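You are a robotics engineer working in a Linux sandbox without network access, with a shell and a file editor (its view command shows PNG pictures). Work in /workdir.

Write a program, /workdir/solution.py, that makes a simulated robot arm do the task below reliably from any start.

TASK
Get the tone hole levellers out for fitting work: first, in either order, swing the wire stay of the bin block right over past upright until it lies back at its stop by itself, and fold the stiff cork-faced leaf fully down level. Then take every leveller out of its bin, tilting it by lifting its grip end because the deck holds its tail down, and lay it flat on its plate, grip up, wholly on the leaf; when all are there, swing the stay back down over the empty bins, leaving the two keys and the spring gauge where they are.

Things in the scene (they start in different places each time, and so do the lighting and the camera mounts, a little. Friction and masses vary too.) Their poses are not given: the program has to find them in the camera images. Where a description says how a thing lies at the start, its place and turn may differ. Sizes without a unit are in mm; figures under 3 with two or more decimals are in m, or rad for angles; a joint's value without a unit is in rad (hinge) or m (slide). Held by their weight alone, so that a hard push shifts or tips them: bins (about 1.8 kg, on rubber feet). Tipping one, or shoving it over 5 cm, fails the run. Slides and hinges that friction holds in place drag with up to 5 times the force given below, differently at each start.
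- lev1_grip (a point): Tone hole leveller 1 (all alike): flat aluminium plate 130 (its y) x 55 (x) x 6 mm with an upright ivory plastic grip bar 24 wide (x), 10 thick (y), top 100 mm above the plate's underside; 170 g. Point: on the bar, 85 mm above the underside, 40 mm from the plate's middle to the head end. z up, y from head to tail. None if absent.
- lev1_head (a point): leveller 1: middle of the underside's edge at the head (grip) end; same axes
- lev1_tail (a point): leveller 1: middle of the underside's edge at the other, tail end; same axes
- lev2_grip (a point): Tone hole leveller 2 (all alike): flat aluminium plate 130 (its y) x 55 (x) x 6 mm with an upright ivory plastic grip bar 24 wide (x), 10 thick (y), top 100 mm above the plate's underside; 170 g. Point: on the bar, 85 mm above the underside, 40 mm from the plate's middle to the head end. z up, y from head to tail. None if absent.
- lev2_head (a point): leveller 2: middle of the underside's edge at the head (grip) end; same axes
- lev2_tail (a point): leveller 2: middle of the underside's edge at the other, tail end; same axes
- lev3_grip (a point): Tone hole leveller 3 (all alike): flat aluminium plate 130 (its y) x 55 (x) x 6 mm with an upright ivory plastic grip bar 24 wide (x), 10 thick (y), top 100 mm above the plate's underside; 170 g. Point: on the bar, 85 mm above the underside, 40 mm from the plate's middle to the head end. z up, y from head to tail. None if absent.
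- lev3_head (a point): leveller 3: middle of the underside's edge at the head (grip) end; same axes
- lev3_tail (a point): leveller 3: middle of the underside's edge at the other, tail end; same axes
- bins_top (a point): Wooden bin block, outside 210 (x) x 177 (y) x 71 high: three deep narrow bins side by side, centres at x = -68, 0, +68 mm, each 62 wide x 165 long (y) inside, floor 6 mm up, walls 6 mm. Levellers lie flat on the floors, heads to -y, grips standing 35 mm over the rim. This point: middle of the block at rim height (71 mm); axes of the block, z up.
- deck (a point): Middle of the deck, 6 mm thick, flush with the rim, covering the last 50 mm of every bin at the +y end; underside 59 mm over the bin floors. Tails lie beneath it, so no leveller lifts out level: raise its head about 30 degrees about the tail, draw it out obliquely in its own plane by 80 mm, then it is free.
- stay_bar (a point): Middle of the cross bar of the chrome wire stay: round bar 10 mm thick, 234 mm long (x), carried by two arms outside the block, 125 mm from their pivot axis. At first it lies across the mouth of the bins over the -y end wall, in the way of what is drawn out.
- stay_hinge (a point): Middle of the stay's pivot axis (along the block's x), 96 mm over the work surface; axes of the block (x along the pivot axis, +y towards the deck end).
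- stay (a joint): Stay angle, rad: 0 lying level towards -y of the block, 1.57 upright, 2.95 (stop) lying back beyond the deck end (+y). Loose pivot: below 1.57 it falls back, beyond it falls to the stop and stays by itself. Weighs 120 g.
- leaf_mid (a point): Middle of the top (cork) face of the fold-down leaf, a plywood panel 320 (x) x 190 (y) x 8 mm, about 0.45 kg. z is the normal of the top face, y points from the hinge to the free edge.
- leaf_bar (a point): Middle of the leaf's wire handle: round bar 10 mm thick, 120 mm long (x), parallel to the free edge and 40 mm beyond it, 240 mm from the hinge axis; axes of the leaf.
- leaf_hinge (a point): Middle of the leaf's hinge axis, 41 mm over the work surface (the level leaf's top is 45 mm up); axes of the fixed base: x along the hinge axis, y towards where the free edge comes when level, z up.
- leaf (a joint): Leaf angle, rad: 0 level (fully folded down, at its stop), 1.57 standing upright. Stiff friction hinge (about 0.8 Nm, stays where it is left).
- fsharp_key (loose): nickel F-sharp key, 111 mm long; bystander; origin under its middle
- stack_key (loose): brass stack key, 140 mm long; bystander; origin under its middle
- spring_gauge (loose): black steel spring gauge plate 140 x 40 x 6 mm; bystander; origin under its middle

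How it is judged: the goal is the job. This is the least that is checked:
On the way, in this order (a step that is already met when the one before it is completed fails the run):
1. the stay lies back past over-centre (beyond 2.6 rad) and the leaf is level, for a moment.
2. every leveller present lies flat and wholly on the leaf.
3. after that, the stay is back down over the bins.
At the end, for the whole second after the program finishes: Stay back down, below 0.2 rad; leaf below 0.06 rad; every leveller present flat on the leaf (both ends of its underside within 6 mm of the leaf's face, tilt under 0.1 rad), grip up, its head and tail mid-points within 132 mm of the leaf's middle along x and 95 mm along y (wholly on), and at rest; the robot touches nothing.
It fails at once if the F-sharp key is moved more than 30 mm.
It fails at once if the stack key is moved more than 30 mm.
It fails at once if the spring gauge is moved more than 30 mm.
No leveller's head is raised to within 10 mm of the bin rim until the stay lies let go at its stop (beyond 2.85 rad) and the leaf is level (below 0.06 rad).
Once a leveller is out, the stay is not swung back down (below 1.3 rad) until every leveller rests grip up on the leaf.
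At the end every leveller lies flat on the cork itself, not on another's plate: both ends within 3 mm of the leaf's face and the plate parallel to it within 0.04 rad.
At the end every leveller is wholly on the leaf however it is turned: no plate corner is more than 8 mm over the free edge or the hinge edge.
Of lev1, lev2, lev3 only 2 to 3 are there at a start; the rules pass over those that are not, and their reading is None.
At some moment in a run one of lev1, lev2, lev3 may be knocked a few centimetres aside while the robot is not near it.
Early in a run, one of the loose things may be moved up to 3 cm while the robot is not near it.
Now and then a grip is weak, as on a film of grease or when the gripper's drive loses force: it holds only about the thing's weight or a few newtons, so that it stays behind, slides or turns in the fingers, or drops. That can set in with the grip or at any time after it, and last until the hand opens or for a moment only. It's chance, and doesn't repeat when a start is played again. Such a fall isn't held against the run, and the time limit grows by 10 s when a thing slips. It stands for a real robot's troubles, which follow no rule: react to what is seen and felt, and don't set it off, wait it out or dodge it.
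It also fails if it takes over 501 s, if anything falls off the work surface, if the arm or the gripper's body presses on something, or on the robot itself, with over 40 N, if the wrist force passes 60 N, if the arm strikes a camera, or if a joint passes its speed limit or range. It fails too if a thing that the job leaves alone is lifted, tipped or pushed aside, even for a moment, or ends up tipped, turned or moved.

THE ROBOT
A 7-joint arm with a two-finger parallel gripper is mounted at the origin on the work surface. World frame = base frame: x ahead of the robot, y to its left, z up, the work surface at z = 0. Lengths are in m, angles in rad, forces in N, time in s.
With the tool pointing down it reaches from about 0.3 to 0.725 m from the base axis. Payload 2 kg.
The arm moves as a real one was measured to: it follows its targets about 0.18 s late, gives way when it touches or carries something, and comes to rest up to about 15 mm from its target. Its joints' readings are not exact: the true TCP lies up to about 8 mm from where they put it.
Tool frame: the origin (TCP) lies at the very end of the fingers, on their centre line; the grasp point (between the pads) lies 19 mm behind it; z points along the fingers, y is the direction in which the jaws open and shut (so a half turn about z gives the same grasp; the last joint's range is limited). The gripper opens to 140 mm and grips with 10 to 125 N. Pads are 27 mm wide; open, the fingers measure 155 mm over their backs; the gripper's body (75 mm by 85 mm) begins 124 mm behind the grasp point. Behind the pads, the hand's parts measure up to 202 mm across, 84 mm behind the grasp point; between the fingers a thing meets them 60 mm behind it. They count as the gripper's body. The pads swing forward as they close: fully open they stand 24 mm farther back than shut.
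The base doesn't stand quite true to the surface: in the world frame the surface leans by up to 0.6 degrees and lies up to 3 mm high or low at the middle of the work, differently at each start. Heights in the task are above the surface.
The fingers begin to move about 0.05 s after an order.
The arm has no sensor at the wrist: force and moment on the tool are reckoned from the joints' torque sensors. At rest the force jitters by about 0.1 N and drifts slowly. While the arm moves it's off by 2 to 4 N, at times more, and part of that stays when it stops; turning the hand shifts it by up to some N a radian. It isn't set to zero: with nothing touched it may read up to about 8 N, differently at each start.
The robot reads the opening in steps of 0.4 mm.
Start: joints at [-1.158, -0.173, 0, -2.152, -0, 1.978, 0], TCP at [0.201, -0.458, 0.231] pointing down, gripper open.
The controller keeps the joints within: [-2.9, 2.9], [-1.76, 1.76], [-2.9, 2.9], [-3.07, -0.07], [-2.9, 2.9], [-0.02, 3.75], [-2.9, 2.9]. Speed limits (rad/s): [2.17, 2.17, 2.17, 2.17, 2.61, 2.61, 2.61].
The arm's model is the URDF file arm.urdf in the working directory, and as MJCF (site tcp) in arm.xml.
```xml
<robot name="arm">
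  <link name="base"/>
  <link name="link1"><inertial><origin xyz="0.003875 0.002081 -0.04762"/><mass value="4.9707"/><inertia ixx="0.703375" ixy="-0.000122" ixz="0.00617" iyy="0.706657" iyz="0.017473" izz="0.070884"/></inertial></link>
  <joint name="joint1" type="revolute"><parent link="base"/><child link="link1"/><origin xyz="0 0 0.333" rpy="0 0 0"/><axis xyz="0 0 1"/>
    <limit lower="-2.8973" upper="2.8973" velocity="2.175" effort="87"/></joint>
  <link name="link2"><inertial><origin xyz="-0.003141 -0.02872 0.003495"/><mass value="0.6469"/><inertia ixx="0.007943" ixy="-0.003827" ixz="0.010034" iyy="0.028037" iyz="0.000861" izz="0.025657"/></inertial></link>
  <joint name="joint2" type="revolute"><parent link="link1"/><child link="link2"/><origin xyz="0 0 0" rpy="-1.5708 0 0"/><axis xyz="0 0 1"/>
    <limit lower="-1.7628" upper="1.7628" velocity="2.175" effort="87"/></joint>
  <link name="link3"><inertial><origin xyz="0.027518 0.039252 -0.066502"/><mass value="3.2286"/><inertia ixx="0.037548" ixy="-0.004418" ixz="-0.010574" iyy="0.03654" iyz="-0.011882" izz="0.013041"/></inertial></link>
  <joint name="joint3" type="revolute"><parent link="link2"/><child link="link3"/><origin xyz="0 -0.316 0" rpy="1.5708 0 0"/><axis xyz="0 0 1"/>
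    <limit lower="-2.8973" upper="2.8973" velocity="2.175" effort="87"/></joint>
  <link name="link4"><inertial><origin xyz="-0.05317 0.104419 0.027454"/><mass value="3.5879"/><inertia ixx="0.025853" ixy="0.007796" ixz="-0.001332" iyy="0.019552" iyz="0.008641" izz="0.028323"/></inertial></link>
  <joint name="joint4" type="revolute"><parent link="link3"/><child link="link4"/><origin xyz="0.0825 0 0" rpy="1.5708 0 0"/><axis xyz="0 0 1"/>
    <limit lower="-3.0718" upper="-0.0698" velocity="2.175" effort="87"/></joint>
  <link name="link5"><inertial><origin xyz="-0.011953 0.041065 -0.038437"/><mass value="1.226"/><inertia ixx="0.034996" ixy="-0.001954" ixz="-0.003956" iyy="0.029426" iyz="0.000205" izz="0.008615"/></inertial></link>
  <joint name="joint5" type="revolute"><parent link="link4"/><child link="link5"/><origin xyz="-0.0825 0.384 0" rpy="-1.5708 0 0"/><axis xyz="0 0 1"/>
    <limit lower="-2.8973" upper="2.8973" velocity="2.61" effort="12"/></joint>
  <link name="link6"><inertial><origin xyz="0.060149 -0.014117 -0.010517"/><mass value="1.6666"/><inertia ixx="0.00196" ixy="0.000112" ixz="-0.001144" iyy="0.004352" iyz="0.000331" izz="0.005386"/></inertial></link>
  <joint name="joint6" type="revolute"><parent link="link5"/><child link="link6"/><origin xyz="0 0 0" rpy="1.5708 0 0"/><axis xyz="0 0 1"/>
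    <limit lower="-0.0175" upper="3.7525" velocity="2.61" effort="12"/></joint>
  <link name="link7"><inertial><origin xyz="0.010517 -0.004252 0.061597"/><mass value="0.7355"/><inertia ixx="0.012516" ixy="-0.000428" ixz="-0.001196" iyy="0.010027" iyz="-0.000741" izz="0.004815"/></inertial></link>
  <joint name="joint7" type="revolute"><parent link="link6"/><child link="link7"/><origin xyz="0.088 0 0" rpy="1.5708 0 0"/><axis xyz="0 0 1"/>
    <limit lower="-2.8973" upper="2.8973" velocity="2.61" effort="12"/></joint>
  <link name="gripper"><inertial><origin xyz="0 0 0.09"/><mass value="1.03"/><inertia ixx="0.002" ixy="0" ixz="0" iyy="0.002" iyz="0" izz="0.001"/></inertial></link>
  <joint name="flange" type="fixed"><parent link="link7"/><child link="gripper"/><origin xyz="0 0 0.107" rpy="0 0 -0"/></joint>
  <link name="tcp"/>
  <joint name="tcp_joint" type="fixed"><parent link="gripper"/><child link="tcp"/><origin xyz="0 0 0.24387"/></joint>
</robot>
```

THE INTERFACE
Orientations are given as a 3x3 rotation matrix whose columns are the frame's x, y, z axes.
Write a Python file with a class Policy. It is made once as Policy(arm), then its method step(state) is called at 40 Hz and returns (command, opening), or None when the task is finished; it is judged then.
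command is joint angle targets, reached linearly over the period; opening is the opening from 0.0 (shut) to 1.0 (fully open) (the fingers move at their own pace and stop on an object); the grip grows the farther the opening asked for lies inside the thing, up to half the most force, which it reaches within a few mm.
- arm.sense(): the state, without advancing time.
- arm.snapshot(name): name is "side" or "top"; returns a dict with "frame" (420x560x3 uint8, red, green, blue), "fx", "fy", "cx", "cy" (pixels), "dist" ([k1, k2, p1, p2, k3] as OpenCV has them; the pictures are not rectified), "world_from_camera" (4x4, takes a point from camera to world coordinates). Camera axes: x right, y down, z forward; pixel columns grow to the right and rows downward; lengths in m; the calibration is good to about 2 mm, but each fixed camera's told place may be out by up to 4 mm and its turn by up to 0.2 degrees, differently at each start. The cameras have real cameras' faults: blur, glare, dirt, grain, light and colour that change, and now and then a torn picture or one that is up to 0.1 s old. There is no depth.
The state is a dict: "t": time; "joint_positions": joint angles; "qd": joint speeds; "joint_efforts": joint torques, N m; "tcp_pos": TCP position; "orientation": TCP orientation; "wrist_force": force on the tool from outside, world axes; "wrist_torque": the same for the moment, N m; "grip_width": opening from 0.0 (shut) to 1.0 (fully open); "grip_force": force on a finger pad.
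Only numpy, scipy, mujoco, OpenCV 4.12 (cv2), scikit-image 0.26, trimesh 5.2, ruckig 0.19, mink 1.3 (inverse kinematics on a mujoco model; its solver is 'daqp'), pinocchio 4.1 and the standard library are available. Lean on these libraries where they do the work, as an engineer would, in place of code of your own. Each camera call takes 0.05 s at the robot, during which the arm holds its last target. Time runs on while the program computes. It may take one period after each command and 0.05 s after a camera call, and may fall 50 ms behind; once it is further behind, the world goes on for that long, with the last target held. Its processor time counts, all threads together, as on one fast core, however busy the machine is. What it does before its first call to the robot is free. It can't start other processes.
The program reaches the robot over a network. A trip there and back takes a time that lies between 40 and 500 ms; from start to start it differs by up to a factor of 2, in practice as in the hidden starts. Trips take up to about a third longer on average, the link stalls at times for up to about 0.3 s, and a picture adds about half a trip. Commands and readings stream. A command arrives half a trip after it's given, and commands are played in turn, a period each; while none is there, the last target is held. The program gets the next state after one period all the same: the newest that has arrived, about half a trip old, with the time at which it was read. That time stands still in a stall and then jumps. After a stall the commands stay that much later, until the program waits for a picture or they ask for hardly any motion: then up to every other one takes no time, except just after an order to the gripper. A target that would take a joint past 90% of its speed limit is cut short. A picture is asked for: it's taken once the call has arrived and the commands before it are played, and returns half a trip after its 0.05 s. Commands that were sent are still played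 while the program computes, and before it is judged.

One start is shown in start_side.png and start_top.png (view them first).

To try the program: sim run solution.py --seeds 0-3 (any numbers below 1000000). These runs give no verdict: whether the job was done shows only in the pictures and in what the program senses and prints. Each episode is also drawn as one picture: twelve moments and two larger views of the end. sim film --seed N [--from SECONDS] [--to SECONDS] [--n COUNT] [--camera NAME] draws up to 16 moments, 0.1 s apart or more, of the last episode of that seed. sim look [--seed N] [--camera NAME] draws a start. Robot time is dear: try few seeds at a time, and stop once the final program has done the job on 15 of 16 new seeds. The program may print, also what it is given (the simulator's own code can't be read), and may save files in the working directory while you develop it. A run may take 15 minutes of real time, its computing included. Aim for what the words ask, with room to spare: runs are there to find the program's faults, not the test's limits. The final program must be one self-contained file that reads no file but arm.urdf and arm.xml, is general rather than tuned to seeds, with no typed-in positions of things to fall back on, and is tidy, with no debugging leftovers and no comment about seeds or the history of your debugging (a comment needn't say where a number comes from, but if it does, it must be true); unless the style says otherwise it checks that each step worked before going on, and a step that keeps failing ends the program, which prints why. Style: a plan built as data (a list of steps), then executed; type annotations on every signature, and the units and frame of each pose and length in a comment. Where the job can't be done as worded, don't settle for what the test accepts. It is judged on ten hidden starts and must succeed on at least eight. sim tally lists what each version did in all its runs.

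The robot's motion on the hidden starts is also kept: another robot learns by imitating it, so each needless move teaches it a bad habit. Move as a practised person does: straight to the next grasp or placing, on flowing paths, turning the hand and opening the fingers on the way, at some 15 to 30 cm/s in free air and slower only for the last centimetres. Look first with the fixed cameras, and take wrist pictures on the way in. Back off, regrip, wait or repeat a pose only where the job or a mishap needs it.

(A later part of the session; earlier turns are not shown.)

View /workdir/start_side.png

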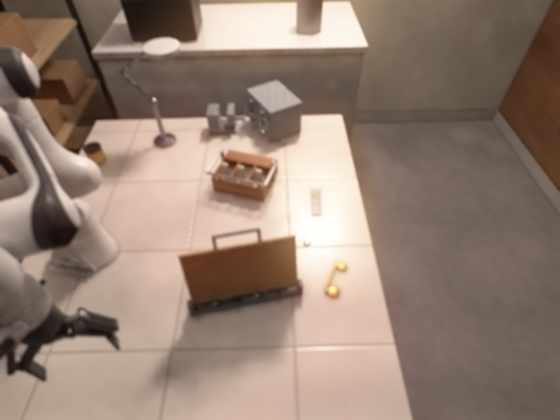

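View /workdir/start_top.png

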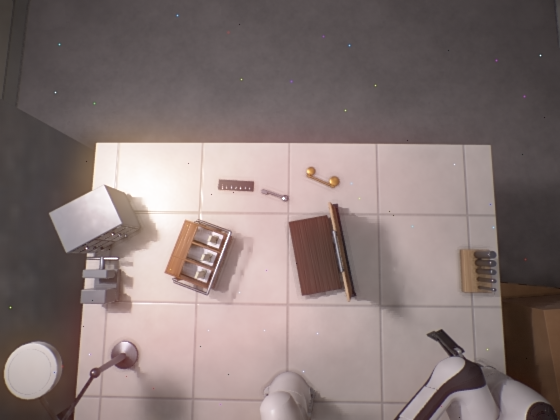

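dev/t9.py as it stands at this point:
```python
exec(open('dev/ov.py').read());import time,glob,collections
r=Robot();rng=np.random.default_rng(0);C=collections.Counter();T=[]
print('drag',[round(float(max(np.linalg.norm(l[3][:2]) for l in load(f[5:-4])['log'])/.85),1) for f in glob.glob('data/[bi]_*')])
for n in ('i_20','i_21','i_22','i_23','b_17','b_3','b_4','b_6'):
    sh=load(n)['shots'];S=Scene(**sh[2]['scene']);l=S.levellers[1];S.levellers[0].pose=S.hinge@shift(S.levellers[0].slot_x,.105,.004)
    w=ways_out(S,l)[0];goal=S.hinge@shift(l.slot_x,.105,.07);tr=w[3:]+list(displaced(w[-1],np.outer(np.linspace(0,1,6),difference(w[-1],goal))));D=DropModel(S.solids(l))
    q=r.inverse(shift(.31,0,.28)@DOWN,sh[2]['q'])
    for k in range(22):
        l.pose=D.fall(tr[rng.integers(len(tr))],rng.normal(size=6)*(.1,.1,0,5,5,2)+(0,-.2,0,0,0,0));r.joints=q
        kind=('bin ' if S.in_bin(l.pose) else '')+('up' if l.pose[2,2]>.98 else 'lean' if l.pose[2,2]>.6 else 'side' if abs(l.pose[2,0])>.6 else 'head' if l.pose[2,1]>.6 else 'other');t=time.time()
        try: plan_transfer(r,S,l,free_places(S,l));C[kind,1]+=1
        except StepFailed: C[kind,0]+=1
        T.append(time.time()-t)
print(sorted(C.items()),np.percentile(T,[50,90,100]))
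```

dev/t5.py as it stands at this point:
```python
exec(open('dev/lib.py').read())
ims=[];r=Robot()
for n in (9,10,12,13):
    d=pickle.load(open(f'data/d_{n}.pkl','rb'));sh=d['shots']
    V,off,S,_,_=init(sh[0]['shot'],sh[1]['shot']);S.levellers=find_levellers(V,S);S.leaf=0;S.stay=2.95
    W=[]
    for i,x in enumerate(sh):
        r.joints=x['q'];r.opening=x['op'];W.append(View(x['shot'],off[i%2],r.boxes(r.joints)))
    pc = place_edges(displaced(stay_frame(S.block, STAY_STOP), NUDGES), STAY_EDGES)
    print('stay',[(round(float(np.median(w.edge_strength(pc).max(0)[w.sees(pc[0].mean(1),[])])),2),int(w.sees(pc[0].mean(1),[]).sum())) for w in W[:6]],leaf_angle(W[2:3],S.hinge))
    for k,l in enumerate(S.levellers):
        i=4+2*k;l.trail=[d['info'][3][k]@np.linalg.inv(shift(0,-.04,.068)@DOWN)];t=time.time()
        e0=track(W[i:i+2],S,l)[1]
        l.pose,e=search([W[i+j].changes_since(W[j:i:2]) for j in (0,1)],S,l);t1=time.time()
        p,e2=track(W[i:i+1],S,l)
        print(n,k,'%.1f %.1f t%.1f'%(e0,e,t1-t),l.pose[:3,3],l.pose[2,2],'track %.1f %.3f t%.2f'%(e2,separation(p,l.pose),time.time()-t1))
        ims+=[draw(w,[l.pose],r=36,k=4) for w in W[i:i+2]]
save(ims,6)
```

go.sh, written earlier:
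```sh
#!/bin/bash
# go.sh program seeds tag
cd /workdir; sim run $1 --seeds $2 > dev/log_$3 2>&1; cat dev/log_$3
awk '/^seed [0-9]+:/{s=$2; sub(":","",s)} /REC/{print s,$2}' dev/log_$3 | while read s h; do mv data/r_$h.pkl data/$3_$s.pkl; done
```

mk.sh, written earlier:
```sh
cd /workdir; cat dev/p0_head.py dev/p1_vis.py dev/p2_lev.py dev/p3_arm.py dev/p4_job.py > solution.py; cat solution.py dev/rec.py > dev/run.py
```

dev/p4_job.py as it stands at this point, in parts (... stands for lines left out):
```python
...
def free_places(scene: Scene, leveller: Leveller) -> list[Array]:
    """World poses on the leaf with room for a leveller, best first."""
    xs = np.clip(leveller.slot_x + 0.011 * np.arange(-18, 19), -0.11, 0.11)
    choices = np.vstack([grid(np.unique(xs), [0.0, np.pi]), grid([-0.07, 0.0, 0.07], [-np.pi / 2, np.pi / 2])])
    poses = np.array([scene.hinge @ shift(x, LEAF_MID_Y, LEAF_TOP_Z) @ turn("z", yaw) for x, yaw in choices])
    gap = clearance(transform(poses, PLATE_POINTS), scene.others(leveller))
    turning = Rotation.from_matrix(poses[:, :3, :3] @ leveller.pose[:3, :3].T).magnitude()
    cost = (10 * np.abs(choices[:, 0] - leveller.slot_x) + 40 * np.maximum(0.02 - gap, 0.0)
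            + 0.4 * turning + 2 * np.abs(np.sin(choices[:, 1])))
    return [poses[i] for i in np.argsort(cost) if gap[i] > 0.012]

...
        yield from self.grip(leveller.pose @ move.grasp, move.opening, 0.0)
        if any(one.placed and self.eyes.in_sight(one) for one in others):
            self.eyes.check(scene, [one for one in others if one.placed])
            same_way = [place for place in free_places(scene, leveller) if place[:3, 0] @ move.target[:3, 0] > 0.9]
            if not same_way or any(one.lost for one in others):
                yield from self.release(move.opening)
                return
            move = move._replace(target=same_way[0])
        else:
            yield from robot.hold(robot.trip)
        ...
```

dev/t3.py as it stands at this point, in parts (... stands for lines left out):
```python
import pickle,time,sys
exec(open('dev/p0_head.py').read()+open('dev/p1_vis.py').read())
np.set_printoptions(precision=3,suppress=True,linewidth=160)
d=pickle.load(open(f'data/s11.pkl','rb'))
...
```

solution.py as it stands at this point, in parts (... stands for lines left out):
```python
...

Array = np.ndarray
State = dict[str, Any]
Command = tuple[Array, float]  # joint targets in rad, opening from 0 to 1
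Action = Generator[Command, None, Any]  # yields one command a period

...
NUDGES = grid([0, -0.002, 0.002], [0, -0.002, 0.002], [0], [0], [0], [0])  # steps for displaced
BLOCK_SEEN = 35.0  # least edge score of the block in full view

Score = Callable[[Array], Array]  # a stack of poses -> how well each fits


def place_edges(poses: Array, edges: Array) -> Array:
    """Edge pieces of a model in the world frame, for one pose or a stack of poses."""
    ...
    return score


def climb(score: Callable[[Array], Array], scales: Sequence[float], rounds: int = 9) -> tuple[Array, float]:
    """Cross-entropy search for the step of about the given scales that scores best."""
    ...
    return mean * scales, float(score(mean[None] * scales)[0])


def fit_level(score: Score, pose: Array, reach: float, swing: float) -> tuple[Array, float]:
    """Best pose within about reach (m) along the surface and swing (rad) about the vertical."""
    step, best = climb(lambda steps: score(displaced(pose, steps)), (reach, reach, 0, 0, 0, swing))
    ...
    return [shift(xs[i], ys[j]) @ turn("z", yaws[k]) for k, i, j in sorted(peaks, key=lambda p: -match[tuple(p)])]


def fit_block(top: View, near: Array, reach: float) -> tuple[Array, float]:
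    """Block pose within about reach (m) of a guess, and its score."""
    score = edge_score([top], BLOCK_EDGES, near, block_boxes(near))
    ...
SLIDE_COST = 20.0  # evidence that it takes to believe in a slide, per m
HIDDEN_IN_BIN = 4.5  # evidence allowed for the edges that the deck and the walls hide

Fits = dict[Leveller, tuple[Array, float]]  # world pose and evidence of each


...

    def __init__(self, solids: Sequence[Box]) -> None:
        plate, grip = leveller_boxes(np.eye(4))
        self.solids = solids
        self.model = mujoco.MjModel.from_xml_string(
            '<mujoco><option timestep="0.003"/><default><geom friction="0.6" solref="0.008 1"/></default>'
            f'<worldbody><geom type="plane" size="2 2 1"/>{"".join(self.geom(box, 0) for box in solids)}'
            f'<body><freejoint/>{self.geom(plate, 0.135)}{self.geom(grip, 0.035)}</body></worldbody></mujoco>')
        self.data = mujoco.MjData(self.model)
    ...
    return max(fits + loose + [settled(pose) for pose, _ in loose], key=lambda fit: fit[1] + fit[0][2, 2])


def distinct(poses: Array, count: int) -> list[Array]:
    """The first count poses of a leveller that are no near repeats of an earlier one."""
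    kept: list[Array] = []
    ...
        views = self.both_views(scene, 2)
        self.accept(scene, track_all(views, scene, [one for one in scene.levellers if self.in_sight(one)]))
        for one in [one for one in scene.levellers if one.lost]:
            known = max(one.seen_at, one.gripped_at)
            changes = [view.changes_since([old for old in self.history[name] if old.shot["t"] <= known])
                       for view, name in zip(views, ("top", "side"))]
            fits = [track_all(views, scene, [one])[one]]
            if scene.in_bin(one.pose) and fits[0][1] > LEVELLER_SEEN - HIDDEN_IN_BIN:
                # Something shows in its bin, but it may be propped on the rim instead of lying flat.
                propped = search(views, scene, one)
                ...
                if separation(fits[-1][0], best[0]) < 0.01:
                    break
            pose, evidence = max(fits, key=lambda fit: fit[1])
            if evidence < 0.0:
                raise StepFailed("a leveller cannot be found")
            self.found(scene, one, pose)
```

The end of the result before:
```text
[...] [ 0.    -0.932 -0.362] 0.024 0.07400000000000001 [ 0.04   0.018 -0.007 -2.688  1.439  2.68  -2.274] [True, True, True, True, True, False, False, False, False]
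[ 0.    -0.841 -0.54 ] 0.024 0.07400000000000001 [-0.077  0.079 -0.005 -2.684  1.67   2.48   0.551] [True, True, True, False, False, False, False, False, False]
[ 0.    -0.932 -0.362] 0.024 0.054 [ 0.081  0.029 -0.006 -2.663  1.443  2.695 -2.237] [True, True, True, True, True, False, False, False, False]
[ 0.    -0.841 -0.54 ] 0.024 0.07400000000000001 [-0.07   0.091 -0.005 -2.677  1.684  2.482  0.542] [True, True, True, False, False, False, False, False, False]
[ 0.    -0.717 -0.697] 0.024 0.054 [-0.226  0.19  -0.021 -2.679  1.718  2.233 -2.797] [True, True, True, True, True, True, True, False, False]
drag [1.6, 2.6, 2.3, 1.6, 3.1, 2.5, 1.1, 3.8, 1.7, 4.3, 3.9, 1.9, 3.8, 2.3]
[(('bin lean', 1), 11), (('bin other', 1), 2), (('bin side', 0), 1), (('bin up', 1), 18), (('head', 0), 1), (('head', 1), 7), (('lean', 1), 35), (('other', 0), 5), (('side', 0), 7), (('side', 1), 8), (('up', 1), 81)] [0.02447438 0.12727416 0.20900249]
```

```bash
cd /workdir; python3 - <<'E'
p='dev/p4_job.py';s=open(p).read()
s=s.replace('''    choices = np.vstack([grid(np.unique(xs), [0.0, np.pi]), grid([-0.07, 0.0, 0.07], [-np.pi / 2, np.pi / 2])])''','''    askew = np.pi / 6 * np.array([-5, -4, -3, -2, -1, 1, 2, 3, 4, 5])
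    choices = np.vstack([grid(np.unique(xs), [0.0, np.pi]), grid([-0.07, 0.0, 0.07], askew)])  # m, rad; hinge frame''').replace("2 * np.abs(np.sin(choices[:, 1]))","2.0 * np.isin(choices[:, 1], askew)").replace("move.target[:3, 0] > 0.9]","move.target[:3, 0] > 0.99]")
s=s.replace("            move = move._replace(target=same_way[0])","            move = move._replace(target=min(same_way, key=partial(separation, move.target)))")
open(p,'w').write(s)
E
sh dev/mk.sh; OMP_NUM_THREADS=1 python3 dev/t9.py | tail -1; (cat dev/run.py dev/inj.py; echo "LO,HI=60,100") > dev/runi.py; dev/go.sh dev/runi.py 20,21,24,25 j
```

```text
[(('bin lean', 1), 11), (('bin other', 1), 2), (('bin side', 0), 1), (('bin up', 1), 18), (('head', 0), 1), (('head', 1), 7), (('lean', 1), 35), (('other', 0), 5), (('side', 0), 7), (('side', 1), 8), (('up', 1), 81)] [0.02868879 0.13253999 0.21893883]
seed 20: ran (86.09 s, 20.91 s of it while the program computed)
  peaks (forces smoothed over 0.04 s; joint_speed as a share of its limit): {'wrist_N': 11.76, 'joint_speed': 0.41}
  printed:
    INJECT 61 0.1 17.1
    lay leveller 1 on the leaf: it slipped out of the fingers
        recover 24.4 [([69, 315, -39], -0.28, 1.0, 0), ([44, 293, -39], -0.28, 1.0, 0), ([19, 273, -39], -0.28, 1.0, 0)] dz 3.4 trip 0.43 fold_@1 open_@8 trans@14
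    INJECT 95 0.1 50.4
    lay leveller 2 on the leaf: it slipped out of the fingers
        recover 59.3 [([0, -1, 0], -0.02, 1.0, 1), ([-2, 49, 0], 0.33, 1.0, 0), ([19, 273, -39], -0.28, 1.0, 0)] dz 3.4 trip 0.43 trans@24 trans@47
        inspect 84.3 [([-1, -2, 0], 0.0, 1.0, 1), ([2, 2, 0], 0.02, 1.0, 1), ([0, -4, 0], -0.0, 1.0, 1)] dz 3.4 trip 0.43 trans@59 trans@68 close@76
    done: the levellers are on the leaf and the stay is down
    REC d0b950
seed 21: ran (73.33 s, 10.21 s of it while the program computed)
  peaks (forces smoothed over 0.04 s; joint_speed as a share of its limit): {'wrist_N': 14.15, 'joint_speed': 0.42}
  printed:
    INJECT 74 0.1 17.6
    lay leveller 1 on the leaf: it slipped out of the fingers
        recover 25.1 [([41, 547, -39], -0.3, 1.0, 0), ([-11, 536, -39], -0.3, 1.0, 0)] dz 6.8 trip 0.39 fold_@1 open_@8 trans@15
    INJECT 75 0.13 41.8
    lay leveller 2 on the leaf: it slipped out of the fingers
        recover 49.8 [([38, -13, 0], 0.09, 1.0, 1), ([-19, 528, -39], -0.29, 1.0, 0)] dz 6.8 trip 0.39 trans@25 trans@37
        inspect 71.6 [([40, -17, 0], 0.1, 1.0, 1), ([1, 2, 0], 0.0, 1.0, 1)] dz 6.8 trip 0.39 trans@50 close@62
    done: the levellers are on the leaf and the stay is down
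    REC 0aa75d
seed 24: ran (80.99 s, 13.72 s of it while the program computed)
  peaks (forces smoothed over 0.04 s; joint_speed as a share of its limit): {'wrist_N': 12.75, 'joint_speed': 0.41}
  printed:
    INJECT 96 0.1 17.8
    lay leveller 1 on the leaf: it slipped out of the fingers
        recover 26.3 [([-7, 148, -21], -0.01, 0.93, 0), ([-28, 411, -39], 0.19, 1.0, 0), ([-46, 417, -39], 0.19, 1.0, 0)] dz 1.2 trip 0.48 fold_@1 open_@9 trans@15
    INJECT 76 0.1 40.5
    lay leveller 2 on the leaf: it slipped out of the fingers
        recover 48.8 [([3, 5, 0], -0.02, 1.0, 1), ([-11, 224, -45], -0.1, 1.0, 0), ([-49, 416, -39], 0.2, 1.0, 0)] dz 1.2 trip 0.48 trans@26 trans@37
        inspect 79.2 [([4, 4, 0], -0.0, 1.0, 1), ([4, 5, 0], -0.01, 1.0, 1), ([-1, 4, 0], -0.0, 1.0, 1)] dz 1.2 trip 0.48 trans@49 trans@62 close@70
    done: the levellers are on the leaf and the stay is down
    REC 3f2deb
seed 25: ran (84.24 s, 13.67 s of it while the program computed)
  peaks (forces smoothed over 0.04 s; joint_speed as a share of its limit): {'wrist_N': 14.84, 'joint_speed': 0.39}
  printed:
    WARNING: Nan, Inf or huge value in QACC at DOF 0. The simulation is unstable. Time = 0.6510.
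    
    INJECT 62 0.13 17.9
    lay leveller 1 on the leaf: it slipped out of the fingers
        recover 25.5 [([12, 418, -39], 0.31, 1.0, 0), ([-12, 440, -39], 0.31, 1.0, 0), ([-40, 468, -39], 0.31, 1.0, 0)] dz 5.4 trip 0.48 fold_@1 open_@9 trans@15
    the grip is slack: gripping again
    INJECT 85 0.1 42.3
    lay leveller 2 on the leaf: it slipped out of the fingers
        recover 51.0 [([0, 3, 0], -0.0, 1.0, 1), ([22, 199, -45], 0.27, 1.0, 0), ([-40, 467, -39], 0.31, 1.0, 0)] dz 5.4 trip 0.48 trans@25 trans@37
        inspect 82.4 [([1, -1, 0], 0.01, 1.0, 1), ([3, 0, 0], 0.01, 1.0, 1), ([1, 0, 0], 0.01, 1.0, 1)] dz 5.4 trip 0.48 trans@51 trans@64 close@73
    done: the levellers are on the leaf and the stay is down
    REC b9a3fd
seed 20 drawn, picture: /workdir/pics/film_56_20.png
seed 21 drawn, picture: /workdir/pics/film_56_21.png
seed 24 drawn, picture: /workdir/pics/film_56_24.png
seed 25 drawn, picture: /workdir/pics/film_56_25.png
4 run
```

```bash
cd /workdir; python3 - <<'E'
p='dev/p4_job.py';s=open(p).read()
s=s.replace('''    askew = np.pi / 6 * np.array([-5, -4, -3, -2, -1, 1, 2, 3, 4, 5])
''','''    across = [-np.pi / 2, np.pi / 2]
''').replace("askew","across")
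a=s.index("            known = max(one.seen_at");b=s.index("            if evidence < 0.0")
s=s[:a]+'''            known = max(one.seen_at, one.gripped_at)
            changes = [view.changes_since([old for old in self.history[name] if old.shot["t"] <= known])
                       for view, name in zip(views, ("top", "side"))]
            pose, evidence = find_fallen(views, changes, scene, one)
'''+s[b:]
open(p,'w').write(s)
p='dev/p2_lev.py';s=open(p).read()
s=s.replace('''def distinct(''','''def find_fallen(views: Sequence[View], changes: Sequence[View], scene: Scene, leveller: Leveller) -> Fit:
    """Find a lost leveller; changes are the same views with the edges that were there before faded."""
    best = track_all(views, scene, [leveller])[leveller]
    if scene.in_bin(leveller.pose) and best[1] > LEVELLER_SEEN - HIDDEN_IN_BIN:
        # Something shows in its bin, but it may be propped on the rim instead of lying flat.
        propped = search(views, scene, leveller)
        if scene.in_bin(propped[0]) and propped[1] > best[1] - 2.0:
            best = propped
    if best[1] > (2.5 if scene.in_bin(best[0]) else 5.0):
        return best
    for _ in range(4):  # the search is random: repeat it until it is sure or agrees with itself
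        fit = search(changes, scene, leveller)
        settled = fit[1] > 8.0 or separation(fit[0], best[0]) < 0.01
        best = fit if fit[1] > best[1] else best
        if settled:
            break
    return best


def distinct(''')
s=s.replace("Fits = dict[Leveller, tuple[Array, float]]  # world pose and evidence of each","Fits = dict[Leveller, Fit]").replace("tuple[Array, float]","Fit")
s=s.replace('''            '<mujoco><option timestep="0.003"/><default><geom friction="0.6" solref="0.008 1"/></default>'
''','''            '<mujoco><option timestep="0.003" integrator="implicit"/>'
            '<default><geom friction="0.6" solref="0.01 1"/></default>'
''').replace("        self.solids = solids\n","")
open(p,'w').write(s)
p='dev/p1_vis.py';s=open(p).read()
s=s.replace("swing: float) -> tuple[Array, float]","swing: float) -> Fit").replace("reach: float) -> tuple[Array, float]","reach: float) -> Fit").replace("how well each fits\n","how well each fits\nFit = tuple[Array, float]  # a world pose and the evidence for it\n")
open(p,'w').write(s)
E
sh dev/mk.sh; rm -f MUJOCO_LOG.TXT; OMP_NUM_THREADS=1 python3 dev/t5.py | grep -v stay; awk 'length>120{print FILENAME": "FNR}' solution.py; sed -n '/^# -* motion/,/^# -* planning/p' solution.py;
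```

```bash
cd /workdir; sed -n '/^# -* vision/,/^# -* finding/p' solution.py;  sed -n '/^# -* looking/,/^# -* the job/p' solution.py
```

```text
solution.py: 499
# ------------------------------------------------------------------------------ motion

PERIOD = 0.025  # s
FULL_OPENING = 0.140  # m
FAST, STEADY, SLOW = 0.27, 0.16, 0.07  # m/s: in free air, while guiding a thing, at contact
TURN_SPEED = 0.9  # rad/s, for the hand and for every joint
DOWN = turn("x", np.pi)  # hand pointing down, jaws along y, in any frame with z up

# The arm as springs, dampers and friction, estimated from recorded moves.
JOINT_STIFFNESS = np.array([103.0, 68.0, 65.0, 14.0, 85.0, 68.0, 39.0])  # N m/rad
JOINT_DAMPING = np.array([15.3, 11.8, 4.0, 4.4, 6.3, 8.3, 5.1])  # N m s/rad
JOINT_FRICTION = np.array([1.08, 1.47, 1.2, 1.51, 3.0, 1.22, 1.65])  # N m
JOINT_BIAS = np.array([0.38, -0.96, -0.22, -0.38, 0.05, -0.16, -0.34])  # N m
TOOL_STIFFNESS = np.repeat([355.0, 31.0], 3)  # N/m and N m/rad
TOOL_DAMPING = np.repeat([24.0, 4.4], 3)  # N s/m and N m s/rad
BASE_TURN_ERROR = 0.011  # rad that the arm stands farther left than it reads, measured from placings


def smoothed(series: Array, reach: int) -> Array:
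    """Each row averaged with reach rows to either side, under a bell-shaped window."""
    window = np.hanning(2 * reach + 1)
    return convolve1d(series, window / window.sum(), axis=0, mode="nearest")


class Waypoint(NamedTuple):
    """A pose that a path leads through, and how to get there."""
    pose: Array  # TCP in the world
    speed: float  # m/s on the way to it
    opening: Optional[float] = None  # m, ordered on setting out for it


class Robot:
    """Smooth paths for the soft arm, with its lag, friction and load fed forward."""

    def __init__(self) -> None:
        self.model = mujoco.MjModel.from_xml_path("arm.xml")
        self.model.jnt_range[:] += (0.1, -0.1)
        self.model.jnt_range[3, 1] = -0.7  # rad, keeps the elbow from stretching straight
        self.data = mujoco.MjData(self.model)
        self.solver = mink.Configuration(self.model)
        self.limits = [mink.ConfigurationLimit(self.model)]
        self.reach = mink.FrameTask("tcp", "site", position_cost=1.0, orientation_cost=0.12)
        self.posture = mink.PostureTask(self.model, cost=[0, 0, 0.015, 0, 0, 0, 0])
        self.posture.set_target(np.zeros(7))
        self.state: State = {}
        self.forces: deque[Array] = deque(maxlen=6)
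        self.joints = np.zeros(7)  # rad, where the arm is meant to be
        self.opening = FULL_OPENING  # m, as ordered
        self.push = np.zeros(3)  # N, world axes: force that the tool is meant to exert
        self.eased_push = np.zeros(3)  # the same without its steps
        self.height_error = 0.0  # m by which the arm reads higher than it is over the surface
        self.trip = 0.5  # s, round trip of the link

    def update(self, state: State, after_pause: bool = False) -> None:
        """Take in the newest reading; after a pause the earlier forces no longer count."""
        if after_pause:
            self.forces.clear()
        self.state = state
        self.forces.append(np.asarray(state["wrist_force"]))

    @property
    def force(self) -> Array:
        """Smoothed force on the tool, N, world axes, with an unknown offset."""
        return np.mean(self.forces, 0)

    @property
    def width(self) -> float:
        """Measured gap between the pads, m."""
        return self.state["grip_width"] * FULL_OPENING

    @property
    def pose(self) -> Array:
        """Measured TCP pose in the world."""
        return self.forward(self.state["joint_positions"])

    @property
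    def aim(self) -> Array:
        """Intended TCP pose in the world."""
        return self.forward(self.joints)

    def forward(self, joints: Array) -> Array:
        """TCP pose in the world for joint angles in rad."""
        self.data.qpos[:] = joints
        mujoco.mj_fwdPosition(self.model, self.data)
        pose = shift(*self.data.site_xpos[0])
        pose[:3, :3] = self.data.site_xmat[0].reshape(3, 3)
        return shift(z=-self.height_error) @ turn("z", BASE_TURN_ERROR) @ pose

    def inverse(self, pose: Array, near: Array) -> Array:
        """Joint angles in rad that come closest to a world TCP pose, position before orientation."""
        self.solver.update(near)
        self.reach.set_target(mink.SE3.from_matrix(turn("z", -BASE_TURN_ERROR) @ shift(z=self.height_error) @ pose))
        for _ in range(30):
            step = mink.solve_ik(self.solver, [self.reach, self.posture], 1.0, "daqp",
                                 damping=2e-4, limits=self.limits)
            size = np.abs(step).max()
            self.solver.integrate_inplace(step, 0.4 / max(size, 0.4))
            if size < 0.004:
                break
        return self.solver.q.copy()

    def reaches(self, poses: Sequence[Array], joints: Array) -> Optional[Array]:
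        """Joint angles (rad) after going from joints through world TCP poses, or None if one is missed."""
        for pose in poses:
            joints = self.inverse(pose, joints)
            miss = difference(self.forward(joints), pose)
            if np.linalg.norm(miss[:3]) > 0.004 or np.linalg.norm(miss[3:]) > 0.07:
                return None
        return joints

    def boxes(self, joints: Array) -> list[Box]:
        """Boxes that enclose the arm and hand at these joint angles (rad)."""
        hand = self.forward(joints)
        spread = self.opening / 2
        boxes = [Box(hand, (-0.018, -0.02 - spread, -0.07), (0.018, 0.02 + spread, 0.0)),
                 Box(hand, (-0.045, -0.07 - spread / 2, -0.24), (0.045, 0.07 + spread / 2, -0.07)),
                 Box(hand, (-0.075, -0.075, -0.43), (0.075, 0.075, -0.24))]
        chain = [self.data.body(name).xpos.copy() for name in ("link2", "link3", "link4", "link5", "link7")]
        for a, b in zip(chain, chain[1:]):
            pose = shift(*a)
            pose[:3, :3] = Rotation.align_vectors([b - a], [[0, 0, 1]])[0].as_matrix()
            boxes.append(Box(pose, (-0.085, -0.085, -0.05), (0.085, 0.085, np.linalg.norm(b - a) + 0.05)))
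        return boxes

    def command(self, speed: Array, acceleration: Array, sliding: Array) -> Command:
        """Targets that make the arm pass self.joints at a speed (rad/s) and acceleration (rad/s^2).

        sliding is the share of each joint's friction to overcome, from -1 to 1.
        """
        self.forward(self.joints)
        jacobian, inertial = np.zeros((6, 7)), np.zeros(7)
        mujoco.mj_jacSite(self.model, self.data, jacobian[:3], jacobian[3:], 0)
        mujoco.mj_mulM(self.model, self.data, inertial, acceleration)
        stiffness = np.diag(JOINT_STIFFNESS) + (jacobian.T * TOOL_STIFFNESS) @ jacobian
        damping = np.diag(JOINT_DAMPING) + (jacobian.T * TOOL_DAMPING) @ jacobian
        self.eased_push += 0.3 * (self.push - self.eased_push)
        torque = inertial + damping @ speed + JOINT_FRICTION * sliding + JOINT_BIAS + self.eased_push @ jacobian[:3]
        targets = np.clip(self.joints + np.linalg.solve(stiffness, torque),
                          *(self.model.jnt_range + (-0.06, 0.06)).T)
        return targets, self.opening / FULL_OPENING

    def hold(self, seconds: float) -> Action:
        """Stay in place."""
        for _ in range(round(seconds / PERIOD)):
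            yield self.command(*np.zeros((3, 7)))

    def timed(self, path: Sequence[Waypoint]) -> tuple[Array, Array]:
        """Joint angles (rad) and opening (m) for each period of a path, its corners rounded."""
        times, knots, openings, last = [0.0], [self.joints], [self.opening], self.aim
        for pose, speed, opening in path:
            step = difference(last, pose)
            length, angle = np.linalg.norm(step[:3]), np.linalg.norm(step[3:])
            count = int(max(length / 0.03, angle / 0.15)) + 1
            for between in displaced(last, np.outer(np.arange(1, count + 1) / count, step)):
                knots.append(self.inverse(between, knots[-1]))
                turning = max(angle / count, np.abs(knots[-1] - knots[-2]).max())
                times.append(times[-1] + max(length / count / speed, turning / TURN_SPEED, 1e-4))
                openings.append(openings[-1] if opening is None else opening)
            if np.linalg.norm(self.forward(knots[-1])[:3, 3] - pose[:3, 3]) > 0.02:
                raise StepFailed("the path leaves the arm's reach")
            last = pose
        ticks = np.arange(-12 * PERIOD, times[-1] + 13 * PERIOD, PERIOD)
        joints = np.stack([np.interp(ticks, times, column) for column in np.transpose(knots)], 1)
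        return smoothed(joints, 12), np.take(openings, np.searchsorted(times, ticks), mode="clip")

    def move(self, path: Sequence[Waypoint], watch: Optional[Callable[[], None]] = None,
             force_limit: float = 22.0, stray_limit: float = 0.04) -> Action:
        """Follow a path.

        It is given up if watch raises, if the force changes by force_limit (N), or if the hand is
        farther than stray_limit (m) from everywhere it was lately meant to be.
        """
        joints, openings = self.timed(path)
        speeds = np.gradient(joints, PERIOD, axis=0)
        accelerations = smoothed(np.gradient(speeds, PERIOD, axis=0), 4)
        slidings = smoothed(np.tanh(speeds / 0.015), 4)
        zero, under_way = self.force, self.state["t"] + self.trip + 0.5
        lately: deque[Array] = deque(maxlen=round((self.trip + 1.0) / PERIOD))
        try:
            for self.joints, self.opening, *motion in zip(joints, openings, speeds, accelerations, slidings):
                yield self.command(*motion)
                lately.append(self.aim[:3, 3])
                stray = np.linalg.norm(np.array(lately) - self.pose[:3, 3], axis=1).min()
                if self.state["t"] < under_way:  # the readings still show what the hand pressed on before
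                    zero = self.force
                elif np.linalg.norm(self.force - zero) > force_limit or stray > stray_limit:
                    self.joints = np.array(self.state["joint_positions"])
                    raise StepFailed("the hand ran into something")
                if watch:
                    watch()
        except StepFailed:
            self.push = np.zeros(3)
            yield from self.hold(self.trip + 0.3)
            raise


# ---------------------------------------------------------------------------- planning
Traceback (most recent call last):
  File "/workdir/dev/t5.py", line 13, in <module>
    e0=track(W[i:i+2],S,l)[1]
       ~~~~~^^^^^^^^^^^^^^
TypeError: track() missing 1 required positional argument: 'taken'
```

```text
# ------------------------------------------------------------------------------ vision

SURFACE_SAMPLES = grid(np.linspace(0.3, 0.8, 20), np.linspace(-0.45, 0.45, 30), [0.0])  # m, world frame


class View:
    """One picture with its calibration and the colour features that models are fitted to."""

    def __init__(self, shot: dict[str, Any], offset: Array, blockers: Sequence[Box] = ()) -> None:
        self.shot = shot
        self.blockers = list(blockers)  # the robot, where it stood for the picture
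        camera = np.asarray(shot["world_from_camera"])
        self.axes = camera[:3, :3]
        self.eye = camera[:3, 3] + offset  # corrected place of the camera, m, world frame
        logs = np.log(cv2.GaussianBlur(shot["frame"].astype(np.float32), (0, 0), 0.7) + 20.0)
        red, green, blue = cv2.split(logs)
        # Channels: log brightness, redness and yellowness, each relative to the work surface.
        self.colour = cv2.merge([(red + green + blue) / 3, red - green, green - blue])
        self.colour -= np.median(sample(self.colour, self.project(SURFACE_SAMPLES)), 0)
        redness = cv2.GaussianBlur(self.colour[..., 1], (0, 0), 0.8)
        reddest = cv2.dilate(cv2.blur(redness, (7, 7)), np.ones((71, 71), np.uint8))
        self.wood = np.clip(2.2 * redness / np.maximum(reddest, 0.1) - 0.45, 0.0, 1.0)  # 1 on wood and cork
        weighted = self.colour * np.float32([1.0, 2.0, 1.5])
        du, dv = cv2.Sobel(weighted, -1, 1, 0, scale=0.125), cv2.Sobel(weighted, -1, 0, 1, scale=0.125)
        # Slopes count relative to their surroundings, so that glare does not wash edges out.
        contrast = np.sqrt(cv2.GaussianBlur((du * du + dv * dv).sum(-1), (0, 0), 16))[..., None] + 0.03
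        self.slope_u, self.slope_v = du / contrast, dv / contrast

    def project(self, points: Array) -> Array:
        """Pixel (column, row) of world points (..., 3) in m."""
        local = (points - self.eye) @ self.axes
        x, y = local[..., 0] / local[..., 2], local[..., 1] / local[..., 2]
        k1, k2, p1, p2, k3 = self.shot["dist"]
        r2 = np.minimum(x * x + y * y, 1.5)
        radial = 1 + r2 * (k1 + r2 * (k2 + r2 * k3))
        u = x * radial + 2 * p1 * x * y + p2 * (r2 + 2 * x * x)
        v = y * radial + 2 * p2 * x * y + p1 * (r2 + 2 * y * y)
        return np.stack([self.shot["fx"] * u + self.shot["cx"], self.shot["fy"] * v + self.shot["cy"]], -1)

    def sees(self, points: Array, solids: Sequence[Box]) -> Array:
        """Which world points (..., 3) in m are hidden neither by the solids nor by the robot."""
        hidden = np.zeros(points.shape[:-1], bool)
        for box in [*solids, *self.blockers]:
            hidden |= box.hides(points, self.eye)
        return ~hidden

    def changes_since(self, earlier: Sequence[View]) -> View:
        """A copy in which the edges that an earlier view of the same camera shares are faded."""
        def energy(du: Array, dv: Array) -> Array:
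            return cv2.GaussianBlur((du * du + dv * dv).sum(-1), (0, 0), 1.0)
        own = energy(self.slope_u, self.slope_v) + 1e-6
        new = np.min([own] + [energy(self.slope_u - view.slope_u, self.slope_v - view.slope_v) for view in earlier], 0)
        weight = (0.15 + 0.85 * new / own)[..., None]
        faded = copy(self)
        faded.slope_u, faded.slope_v = self.slope_u * weight, self.slope_v * weight
        return faded

    def edge_strength(self, pieces: Array) -> Array:
        """How clearly, from 0 to 1, a colour edge runs along each piece (..., 2 ends, 3); m, world frame."""
        ends = self.project(pieces).astype(np.float32)
        along = ends[..., 1, :] - ends[..., 0, :]
        pixels = ends[..., :1, :] + np.float32([[0.17], [0.5], [0.83]]) * along[..., None, :]
        length = np.linalg.norm(along, axis=-1) + 1e-6
        across = (sample(self.slope_u, pixels).mean(-2) * along[..., 1:]
                  - sample(self.slope_v, pixels).mean(-2) * along[..., :1])
        slope = np.linalg.norm(across, axis=-1) / length
        return slope / (slope + 1.0) * np.minimum(length / 3.0, 1.0)


def sample(image: Array, pixels: Array) -> Array:
    """Interpolated values of an image at pixels (..., 2)."""
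    flat = pixels.reshape(-1, 2).astype(np.float32)
    rows = np.pad(flat, ((0, -len(flat) % 512), (0, 0))).reshape(-1, 512, 2)
    values = cv2.remap(image, rows, None, cv2.INTER_LINEAR, borderMode=cv2.BORDER_REPLICATE)
    return values.reshape(-1, *image.shape[2:])[:len(flat)].reshape(pixels.shape[:-1] + image.shape[2:])


def outline(*corners: Sequence[float]) -> Array:
    """A chain of straight edges, cut into pieces (n, 2 ends, 3) about 2 cm long."""
    pieces = []
    for a, b in zip(corners, corners[1:]):
        marks = np.linspace(a, b, max(1, round(np.linalg.norm(np.subtract(b, a)) / 0.02)) + 1)
        pieces.append(np.stack([marks[:-1], marks[1:]], 1))
    return np.concatenate(pieces)


def rectangle(x0: float, x1: float, y0: float, y1: float, z: float) -> Array:
    """Edge pieces of a rectangle at height z; m, frame of the model."""
    return outline((x0, y0, z), (x1, y0, z), (x1, y1, z), (x0, y1, z), (x0, y0, z))


def uprights(xs: Sequence[float], ys: Sequence[float], z0: float, z1: float) -> Array:
    """Edge pieces of the upright corners of a box; m, frame of the model."""
    return np.concatenate([outline((x, y, z0), (x, y, z1)) for x in xs for y in ys])


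BLOCK_EDGES = np.concatenate(
    [rectangle(-BLOCK_HALF_X, BLOCK_HALF_X, -BLOCK_HALF_Y, BLOCK_HALF_Y, z) for z in (0.0, RIM_Z)]
    + [rectangle(x - BIN_HALF_X, x + BIN_HALF_X, -BIN_HALF_Y, DECK_EDGE_Y, RIM_Z) for x in BIN_X]
    + [uprights((-BLOCK_HALF_X, BLOCK_HALF_X), (-BLOCK_HALF_Y, BLOCK_HALF_Y), 0.0, RIM_Z)])
REST_EDGES = rectangle(-REST_HALF_X, REST_HALF_X, REST_NEAR_Y, REST_FAR_Y, REST_TOP_Z)
LEAF_EDGES = np.concatenate([rectangle(-LEAF_HALF_X, LEAF_HALF_X, LEAF_NEAR_Y, LEAF_FAR_Y, z)
                             for z in (-LEAF_TOP_Z, LEAF_TOP_Z)])
STAY_EDGES = np.concatenate([outline((-x, 0.06, 0), (-x, y, 0), (x, y, 0), (x, 0.06, 0))
                             for x, y in ((STAY_HALF_X + 0.004, -0.005), (STAY_HALF_X - 0.004, 0.005))])
NUDGES = grid([0, -0.002, 0.002], [0, -0.002, 0.002], [0], [0], [0], [0])  # steps for displaced
BLOCK_SEEN = 35.0  # least edge score of the block in full view

Score = Callable[[Array], Array]  # a stack of poses -> how well each fits
Fit = tuple[Array, float]  # a world pose and the evidence for it


def place_edges(poses: Array, edges: Array) -> Array:
    """Edge pieces of a model in the world frame, for one pose or a stack of poses."""
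    return transform(poses, edges.reshape(-1, 3)).reshape(poses.shape[:-2] + edges.shape)


def edge_score(views: Sequence[View], edges: Array, near: Array, solids: Sequence[Box]) -> Score:
    """Summed edge strength of the pieces that are in sight when the model lies at the pose near."""
    middles = place_edges(near, edges).mean(1)
    shown = [(view, edges[view.sees(middles, solids)]) for view in views]

    def score(poses: Array) -> Array:
        return sum((view.edge_strength(place_edges(poses, part)).sum(-1) for view, part in shown if len(part)),
                   np.zeros(len(poses)))
    return score


def climb(score: Callable[[Array], Array], scales: Sequence[float], rounds: int = 9) -> tuple[Array, float]:
    """Cross-entropy search for the step of about the given scales that scores best."""
    random = np.random.default_rng(0)
    mean, spread = np.zeros(len(scales)), np.eye(len(scales))
    for _ in range(rounds):
        trials = random.multivariate_normal(mean, spread, 30 * np.count_nonzero(scales))
        trials[0] = mean
        elite = trials[np.argsort(-score(trials * scales))[:len(trials) // 8]]
        mean, spread = elite.mean(0), 0.2 * spread + 0.8 * np.atleast_2d(np.cov(elite.T))
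    return mean * scales, float(score(mean[None] * scales)[0])


def fit_level(score: Score, pose: Array, reach: float, swing: float) -> Fit:
    """Best pose within about reach (m) along the surface and swing (rad) about the vertical."""
    step, best = climb(lambda steps: score(displaced(pose, steps)), (reach, reach, 0, 0, 0, swing))
    return displaced(pose, step[None])[0], best


def wooden_shapes(view: View, boxes: Sequence[Box], height: float, taken: Sequence[Box] = ()) -> list[Array]:
    """World poses, likeliest first, of a wooden thing on the surface, within reach and off the taken boxes.

    Its boxes stand about the origin; their cut just under height (m) is matched with the redness.
    """
    cell = 0.006  # m
    xs, ys = np.arange(0.0, 0.95, cell), np.arange(-0.9, 0.9, cell)
    places = grid(xs, ys, [height]).reshape(len(xs), len(ys), 3)
    redness = sample(view.colour, view.project(places))[..., 1]
    redness = np.tanh((redness - cv2.blur(redness, (70, 70))) / 0.2)
    span = np.arange(-32, 33) * cell
    cut = grid(span, span, [height - 0.002]).reshape(65, 65, 3)
    hull = Box(np.eye(4), np.min([box.low for box in boxes], 0), np.max([box.high for box in boxes], 0))
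    inside = np.min([box.distance(cut) for box in boxes], 0) < 0.003
    around = np.abs(hull.distance(cut) - 0.015) < 0.011
    template = np.float32(inside / inside.sum() - around / around.sum())
    yaws = np.linspace(-np.pi, np.pi, 72, endpoint=False)
    match = np.array([
        cv2.filter2D(redness, -1, cv2.warpAffine(template, cv2.getRotationMatrix2D((32, 32), angle, 1), (65, 65)))
        for angle in np.degrees(yaws)])
    match *= np.abs(np.hypot(xs[:, None], ys) - 0.52) < 0.26
    for box in taken:
        match *= box.distance(places) > 0.1
    peaks = np.argwhere((match == maximum_filter(match, (9, 9, 9), mode="wrap")) & (match > 0.05))
    return [shift(xs[i], ys[j]) @ turn("z", yaws[k]) for k, i, j in sorted(peaks, key=lambda p: -match[tuple(p)])]


def fit_block(top: View, near: Array, reach: float) -> Fit:
    """Block pose within about reach (m) of a guess, and its score."""
    score = edge_score([top], BLOCK_EDGES, near, block_boxes(near))
    span = np.arange(-reach, reach + 0.001, 0.003)
    poses = displaced(near, grid(span, span, [0], [0], [0], 8 * span[::2]))
    return fit_level(score, poses[np.argmax(score(poses))], 0.0015, 0.015)


def find_block(top: View, taken: Sequence[Box]) -> Array:
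    """Search the reachable surface for the bin block, away from the taken boxes."""
    fits = [fit_block(top, near, 0.015) for near in wooden_shapes(top, block_boxes(np.eye(4)), RIM_Z, taken)[:7]]
    if not fits or max(score for _, score in fits) < BLOCK_SEEN:
        raise StepFailed("the bin block is not in sight")
    return max(fits, key=lambda fit: fit[1])[0]


def stay_angle(top: View, block: Array) -> Optional[float]:
    """Which of its two resting angles (rad) the stay shows, or None if the robot hides too much."""
    pieces = place_edges(displaced(stay_frame(block, STAY_STOP), NUDGES), STAY_EDGES)
    strengths = top.edge_strength(pieces).max(0)[top.sees(pieces[0].mean(1), [])]
    if len(strengths) < len(STAY_EDGES) * 0.7:
        return None
    return STAY_STOP if np.median(strengths) > 0.27 else 0.0


def leaf_angle(views: Sequence[View], hinge: Array, solids: Sequence[Box] = ()) -> float:
    """The leaf angle in rad at which the panel's outline shows best."""
    angles = np.arange(0.0, 2.2, 0.02)
    pieces = place_edges(np.array([hinge @ turn("x", angle) for angle in angles]), LEAF_EDGES)
    total, count = 0.0, 20.0
    for view in views:
        shown = view.sees(pieces.mean(-2), solids)
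        total, count = total + (view.edge_strength(pieces) * shown).sum(-1), count + shown.sum(-1)
    return float(angles[np.argmax(total / count)])


def fit_leaf(views: Sequence[View], hinge: Array, angle: float) -> tuple[Array, float, float]:
    """Hinge pose, leaf angle in rad and score, from a close guess."""
    solids = leaf_boxes(hinge, angle)
    rest = edge_score(views, REST_EDGES, hinge, solids)
    panel = edge_score(views, LEAF_EDGES, solids[0].pose, solids)

    def score(steps: Array) -> Array:
        hinges = displaced(hinge, steps[:, :6])
        return rest(hinges) + panel(hinges @ np.array([turn("x", angle + more) for more in steps[:, 6]]))
    step, best = climb(score, (0.004, 0.004, 0, 0, 0, 0.02, 0.03))
    return displaced(hinge, step[None, :6])[0], angle + step[6], best


def find_leaf(views: Sequence[View]) -> tuple[Array, float]:
    """Search the reachable surface for the raised leaf: hinge pose, and leaf angle in rad."""
    fits = []
    half_y, height = (REST_FAR_Y - REST_NEAR_Y) / 2, HINGE_HEIGHT + REST_TOP_Z
    rest = Box(np.eye(4), (-REST_HALF_X, -half_y, 0.0), (REST_HALF_X, half_y, height))
    for middle in wooden_shapes(views[0], [rest], height)[:6]:
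        near = middle @ shift(0.0, -REST_NEAR_Y - half_y, HINGE_HEIGHT)
        open_sides = REST_EDGES[REST_EDGES[:, :, 1].mean(1) > REST_NEAR_Y + 0.04]
        hinge, _ = fit_level(edge_score(views[:1], open_sides, near, []), near, 0.012, 0.05)
        fits.append(fit_leaf(views, hinge, leaf_angle(views, hinge)))
    fits = [fit for fit in fits if fit[1] > 0.5]
    if not fits:
        raise StepFailed("the raised leaf is not in sight")
    return fit_leaf(views, *max(fits, key=lambda fit: fit[2])[:2])[:2]


def camera_error(view: View, scene: Scene) -> Array:
    """Shift (m, world frame) of a camera that makes its picture agree with the known block and leaf."""
    models = [(pose, edge_score([view], edges, pose, scene.solids())) for pose, edges in (
        (scene.block, BLOCK_EDGES), (scene.hinge, REST_EDGES), (scene.hinge @ turn("x", scene.leaf), LEAF_EDGES))]
    sideways = np.hstack([view.axes[:, :2].T, np.zeros((2, 3))])
    step, _ = climb(lambda steps: sum(score(displaced(pose, steps @ sideways)) for pose, score in models),
                    (0.006, 0.006))
    return -(step @ sideways)[:3]


# ------------------------------------------------------------------- finding levellers
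# ----------------------------------------------------------------------------- looking

class Eyes:
    """Takes pictures and keeps the scene up to date with them."""

    def __init__(self, arm: Any, robot: Robot) -> None:
        self.arm, self.robot = arm, robot
        self.offsets = {"top": np.zeros(3), "side": np.zeros(3)}  # m, world frame: camera corrections
        self.history: dict[str, list[View]] = {"top": [], "side": []}

    def shoot(self, name: str, frames: int = 1) -> View:
        """A view from one camera, averaged over some frames."""
        shots = [self.arm.snapshot(name) for _ in range(frames)]
        self.robot.update(self.arm.sense(), after_pause=True)
        shot = {**shots[0], "frame": np.mean([shot["frame"] for shot in shots], 0), "t": self.robot.state["t"]}
        self.history[name].append(View(shot, self.offsets[name], self.robot.boxes(self.robot.joints)))
        return self.history[name][-1]

    def correct(self, name: str, change: Array) -> None:
        """Shift a camera, and its newest view, by change (m, world frame)."""
        self.offsets[name] = self.offsets[name] + change
        self.history[name][-1].eye += change

    def first_look(self) -> Scene:
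        """Find leaf, block and levellers, and bring the two cameras into agreement."""
        top, side = views = self.shoot("top"), self.shoot("side")
        self.robot.trip = float(np.clip((side.shot["t"] - top.shot["t"] - 0.05) / 1.5, 0.1, 0.7))
        hinge, angle = find_leaf(views)
        scene = Scene(find_block(top, leaf_boxes(hinge, angle)), hinge, angle, 0.0, [])
        # Both cameras measure the side camera's left-right direction well, so they share that error.
        shared = -0.5 * (camera_error(side, scene) @ side.axes[:, 0]) * side.axes[:, 0]
        self.correct("top", shared)
        scene.block, _ = fit_block(top, shift(*shared[:2]) @ scene.block, 0.003)
        scene.hinge, _, _ = fit_leaf([top], hinge, angle)
        self.correct("side", camera_error(side, scene))
        scene.levellers = find_levellers(views, scene)
        return scene

    def share_seen(self, points: Array, joints: Optional[Array] = None) -> float:
        """Share of world points (m) that the arm, here or at joints (rad), leaves in the top camera's sight."""
        boxes = self.robot.boxes(self.robot.joints if joints is None else joints)
        return 1.0 - float(np.any([box.hides(points, self.history["top"][-1].eye) for box in boxes], 0).mean())

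    def in_sight(self, leveller: Leveller) -> bool:
        """Whether a top picture taken now would show the leveller."""
        return not leveller.lost and self.share_seen(transform(leveller.pose, LEVELLER_POINTS)) > 0.7

    def update_fixtures(self, top: View, scene: Scene) -> None:
        """Follow block, stay and leaf as far as the newest top view shows them."""
        if self.share_seen(transform(scene.block, BLOCK_EDGES[:, 0])) > 0.8:
            block, score = fit_block(top, scene.block, 0.003)
            if score < BLOCK_SEEN:
                block, score = fit_block(top, scene.block, 0.033)
            if score >= BLOCK_SEEN:
                scene.block = block
        stay = stay_angle(top, scene.block)
        scene.stay = scene.stay if stay is None else stay
        if self.share_seen(transform(scene.hinge, LEAF_EDGES[:, 0])) > 0.8:
            angle = leaf_angle([top], scene.hinge)
            if angle > 0.3:  # smaller angles do not show from above; those are judged by touch
                scene.leaf = angle
            elif scene.leaf == 0.0:
                face = edge_score([top], LEAF_EDGES[LEAF_EDGES[:, 0, 2] > 0], scene.hinge, [])
                scene.hinge, _ = fit_level(face, scene.hinge, 0.002, 0.01)

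    def check(self, scene: Scene, levellers: Sequence[Leveller]) -> None:
        """One top picture to follow the fixtures and these levellers; bad news gets a second look."""
        top = self.shoot("top")
        self.update_fixtures(top, scene)
        fits = track_all([top], scene, [one for one in levellers if self.in_sight(one)])
        if any(evidence < LEVELLER_SEEN or (one.placed and not scene.well_placed(one, pose))
               for one, (pose, evidence) in fits.items()):
            fits = track_all(self.both_views(scene, 1), scene, list(fits))
        self.accept(scene, fits)

    def accept(self, scene: Scene, fits: Fits) -> None:
        """Enter tracked poses. Of two plates that touch, the one that moved farther counts as misplaced."""
        for one in sorted(fits, key=lambda one: separation(one.pose, fits[one][0])):
            pose, evidence = fits[one]
            if evidence < LEVELLER_SEEN:
                one.lost, one.placed = True, False
            else:
                self.found(scene, one, pose)

    def both_views(self, scene: Scene, frames: int) -> list[View]:
        """Fresh top and side views that agree on where the fixtures are."""
        top, side = self.shoot("top", frames), self.shoot("side")
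        self.update_fixtures(top, scene)
        self.correct("side", camera_error(side, scene))
        return [top, side]

    def found(self, scene: Scene, leveller: Leveller, pose: Array) -> None:
        """Note that a leveller has just been seen at a world pose."""
        leveller.pose, leveller.lost, leveller.trail = pose, False, []
        leveller.placed = scene.well_placed(leveller, pose)
        leveller.seen_at = self.robot.state["t"]

    def survey(self, scene: Scene) -> None:
        """With the arm out of the way, find everything again, fallen levellers included."""
        views = self.both_views(scene, 2)
        self.accept(scene, track_all(views, scene, [one for one in scene.levellers if self.in_sight(one)]))
        for one in [one for one in scene.levellers if one.lost]:
            known = max(one.seen_at, one.gripped_at)
            changes = [view.changes_since([old for old in self.history[name] if old.shot["t"] <= known])
                       for view, name in zip(views, ("top", "side"))]
            pose, evidence = find_fallen(views, changes, scene, one)
            if evidence < 0.0:
                raise StepFailed("a leveller cannot be found")
            self.found(scene, one, pose)


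# ----------------------------------------------------------------------------- the job
```

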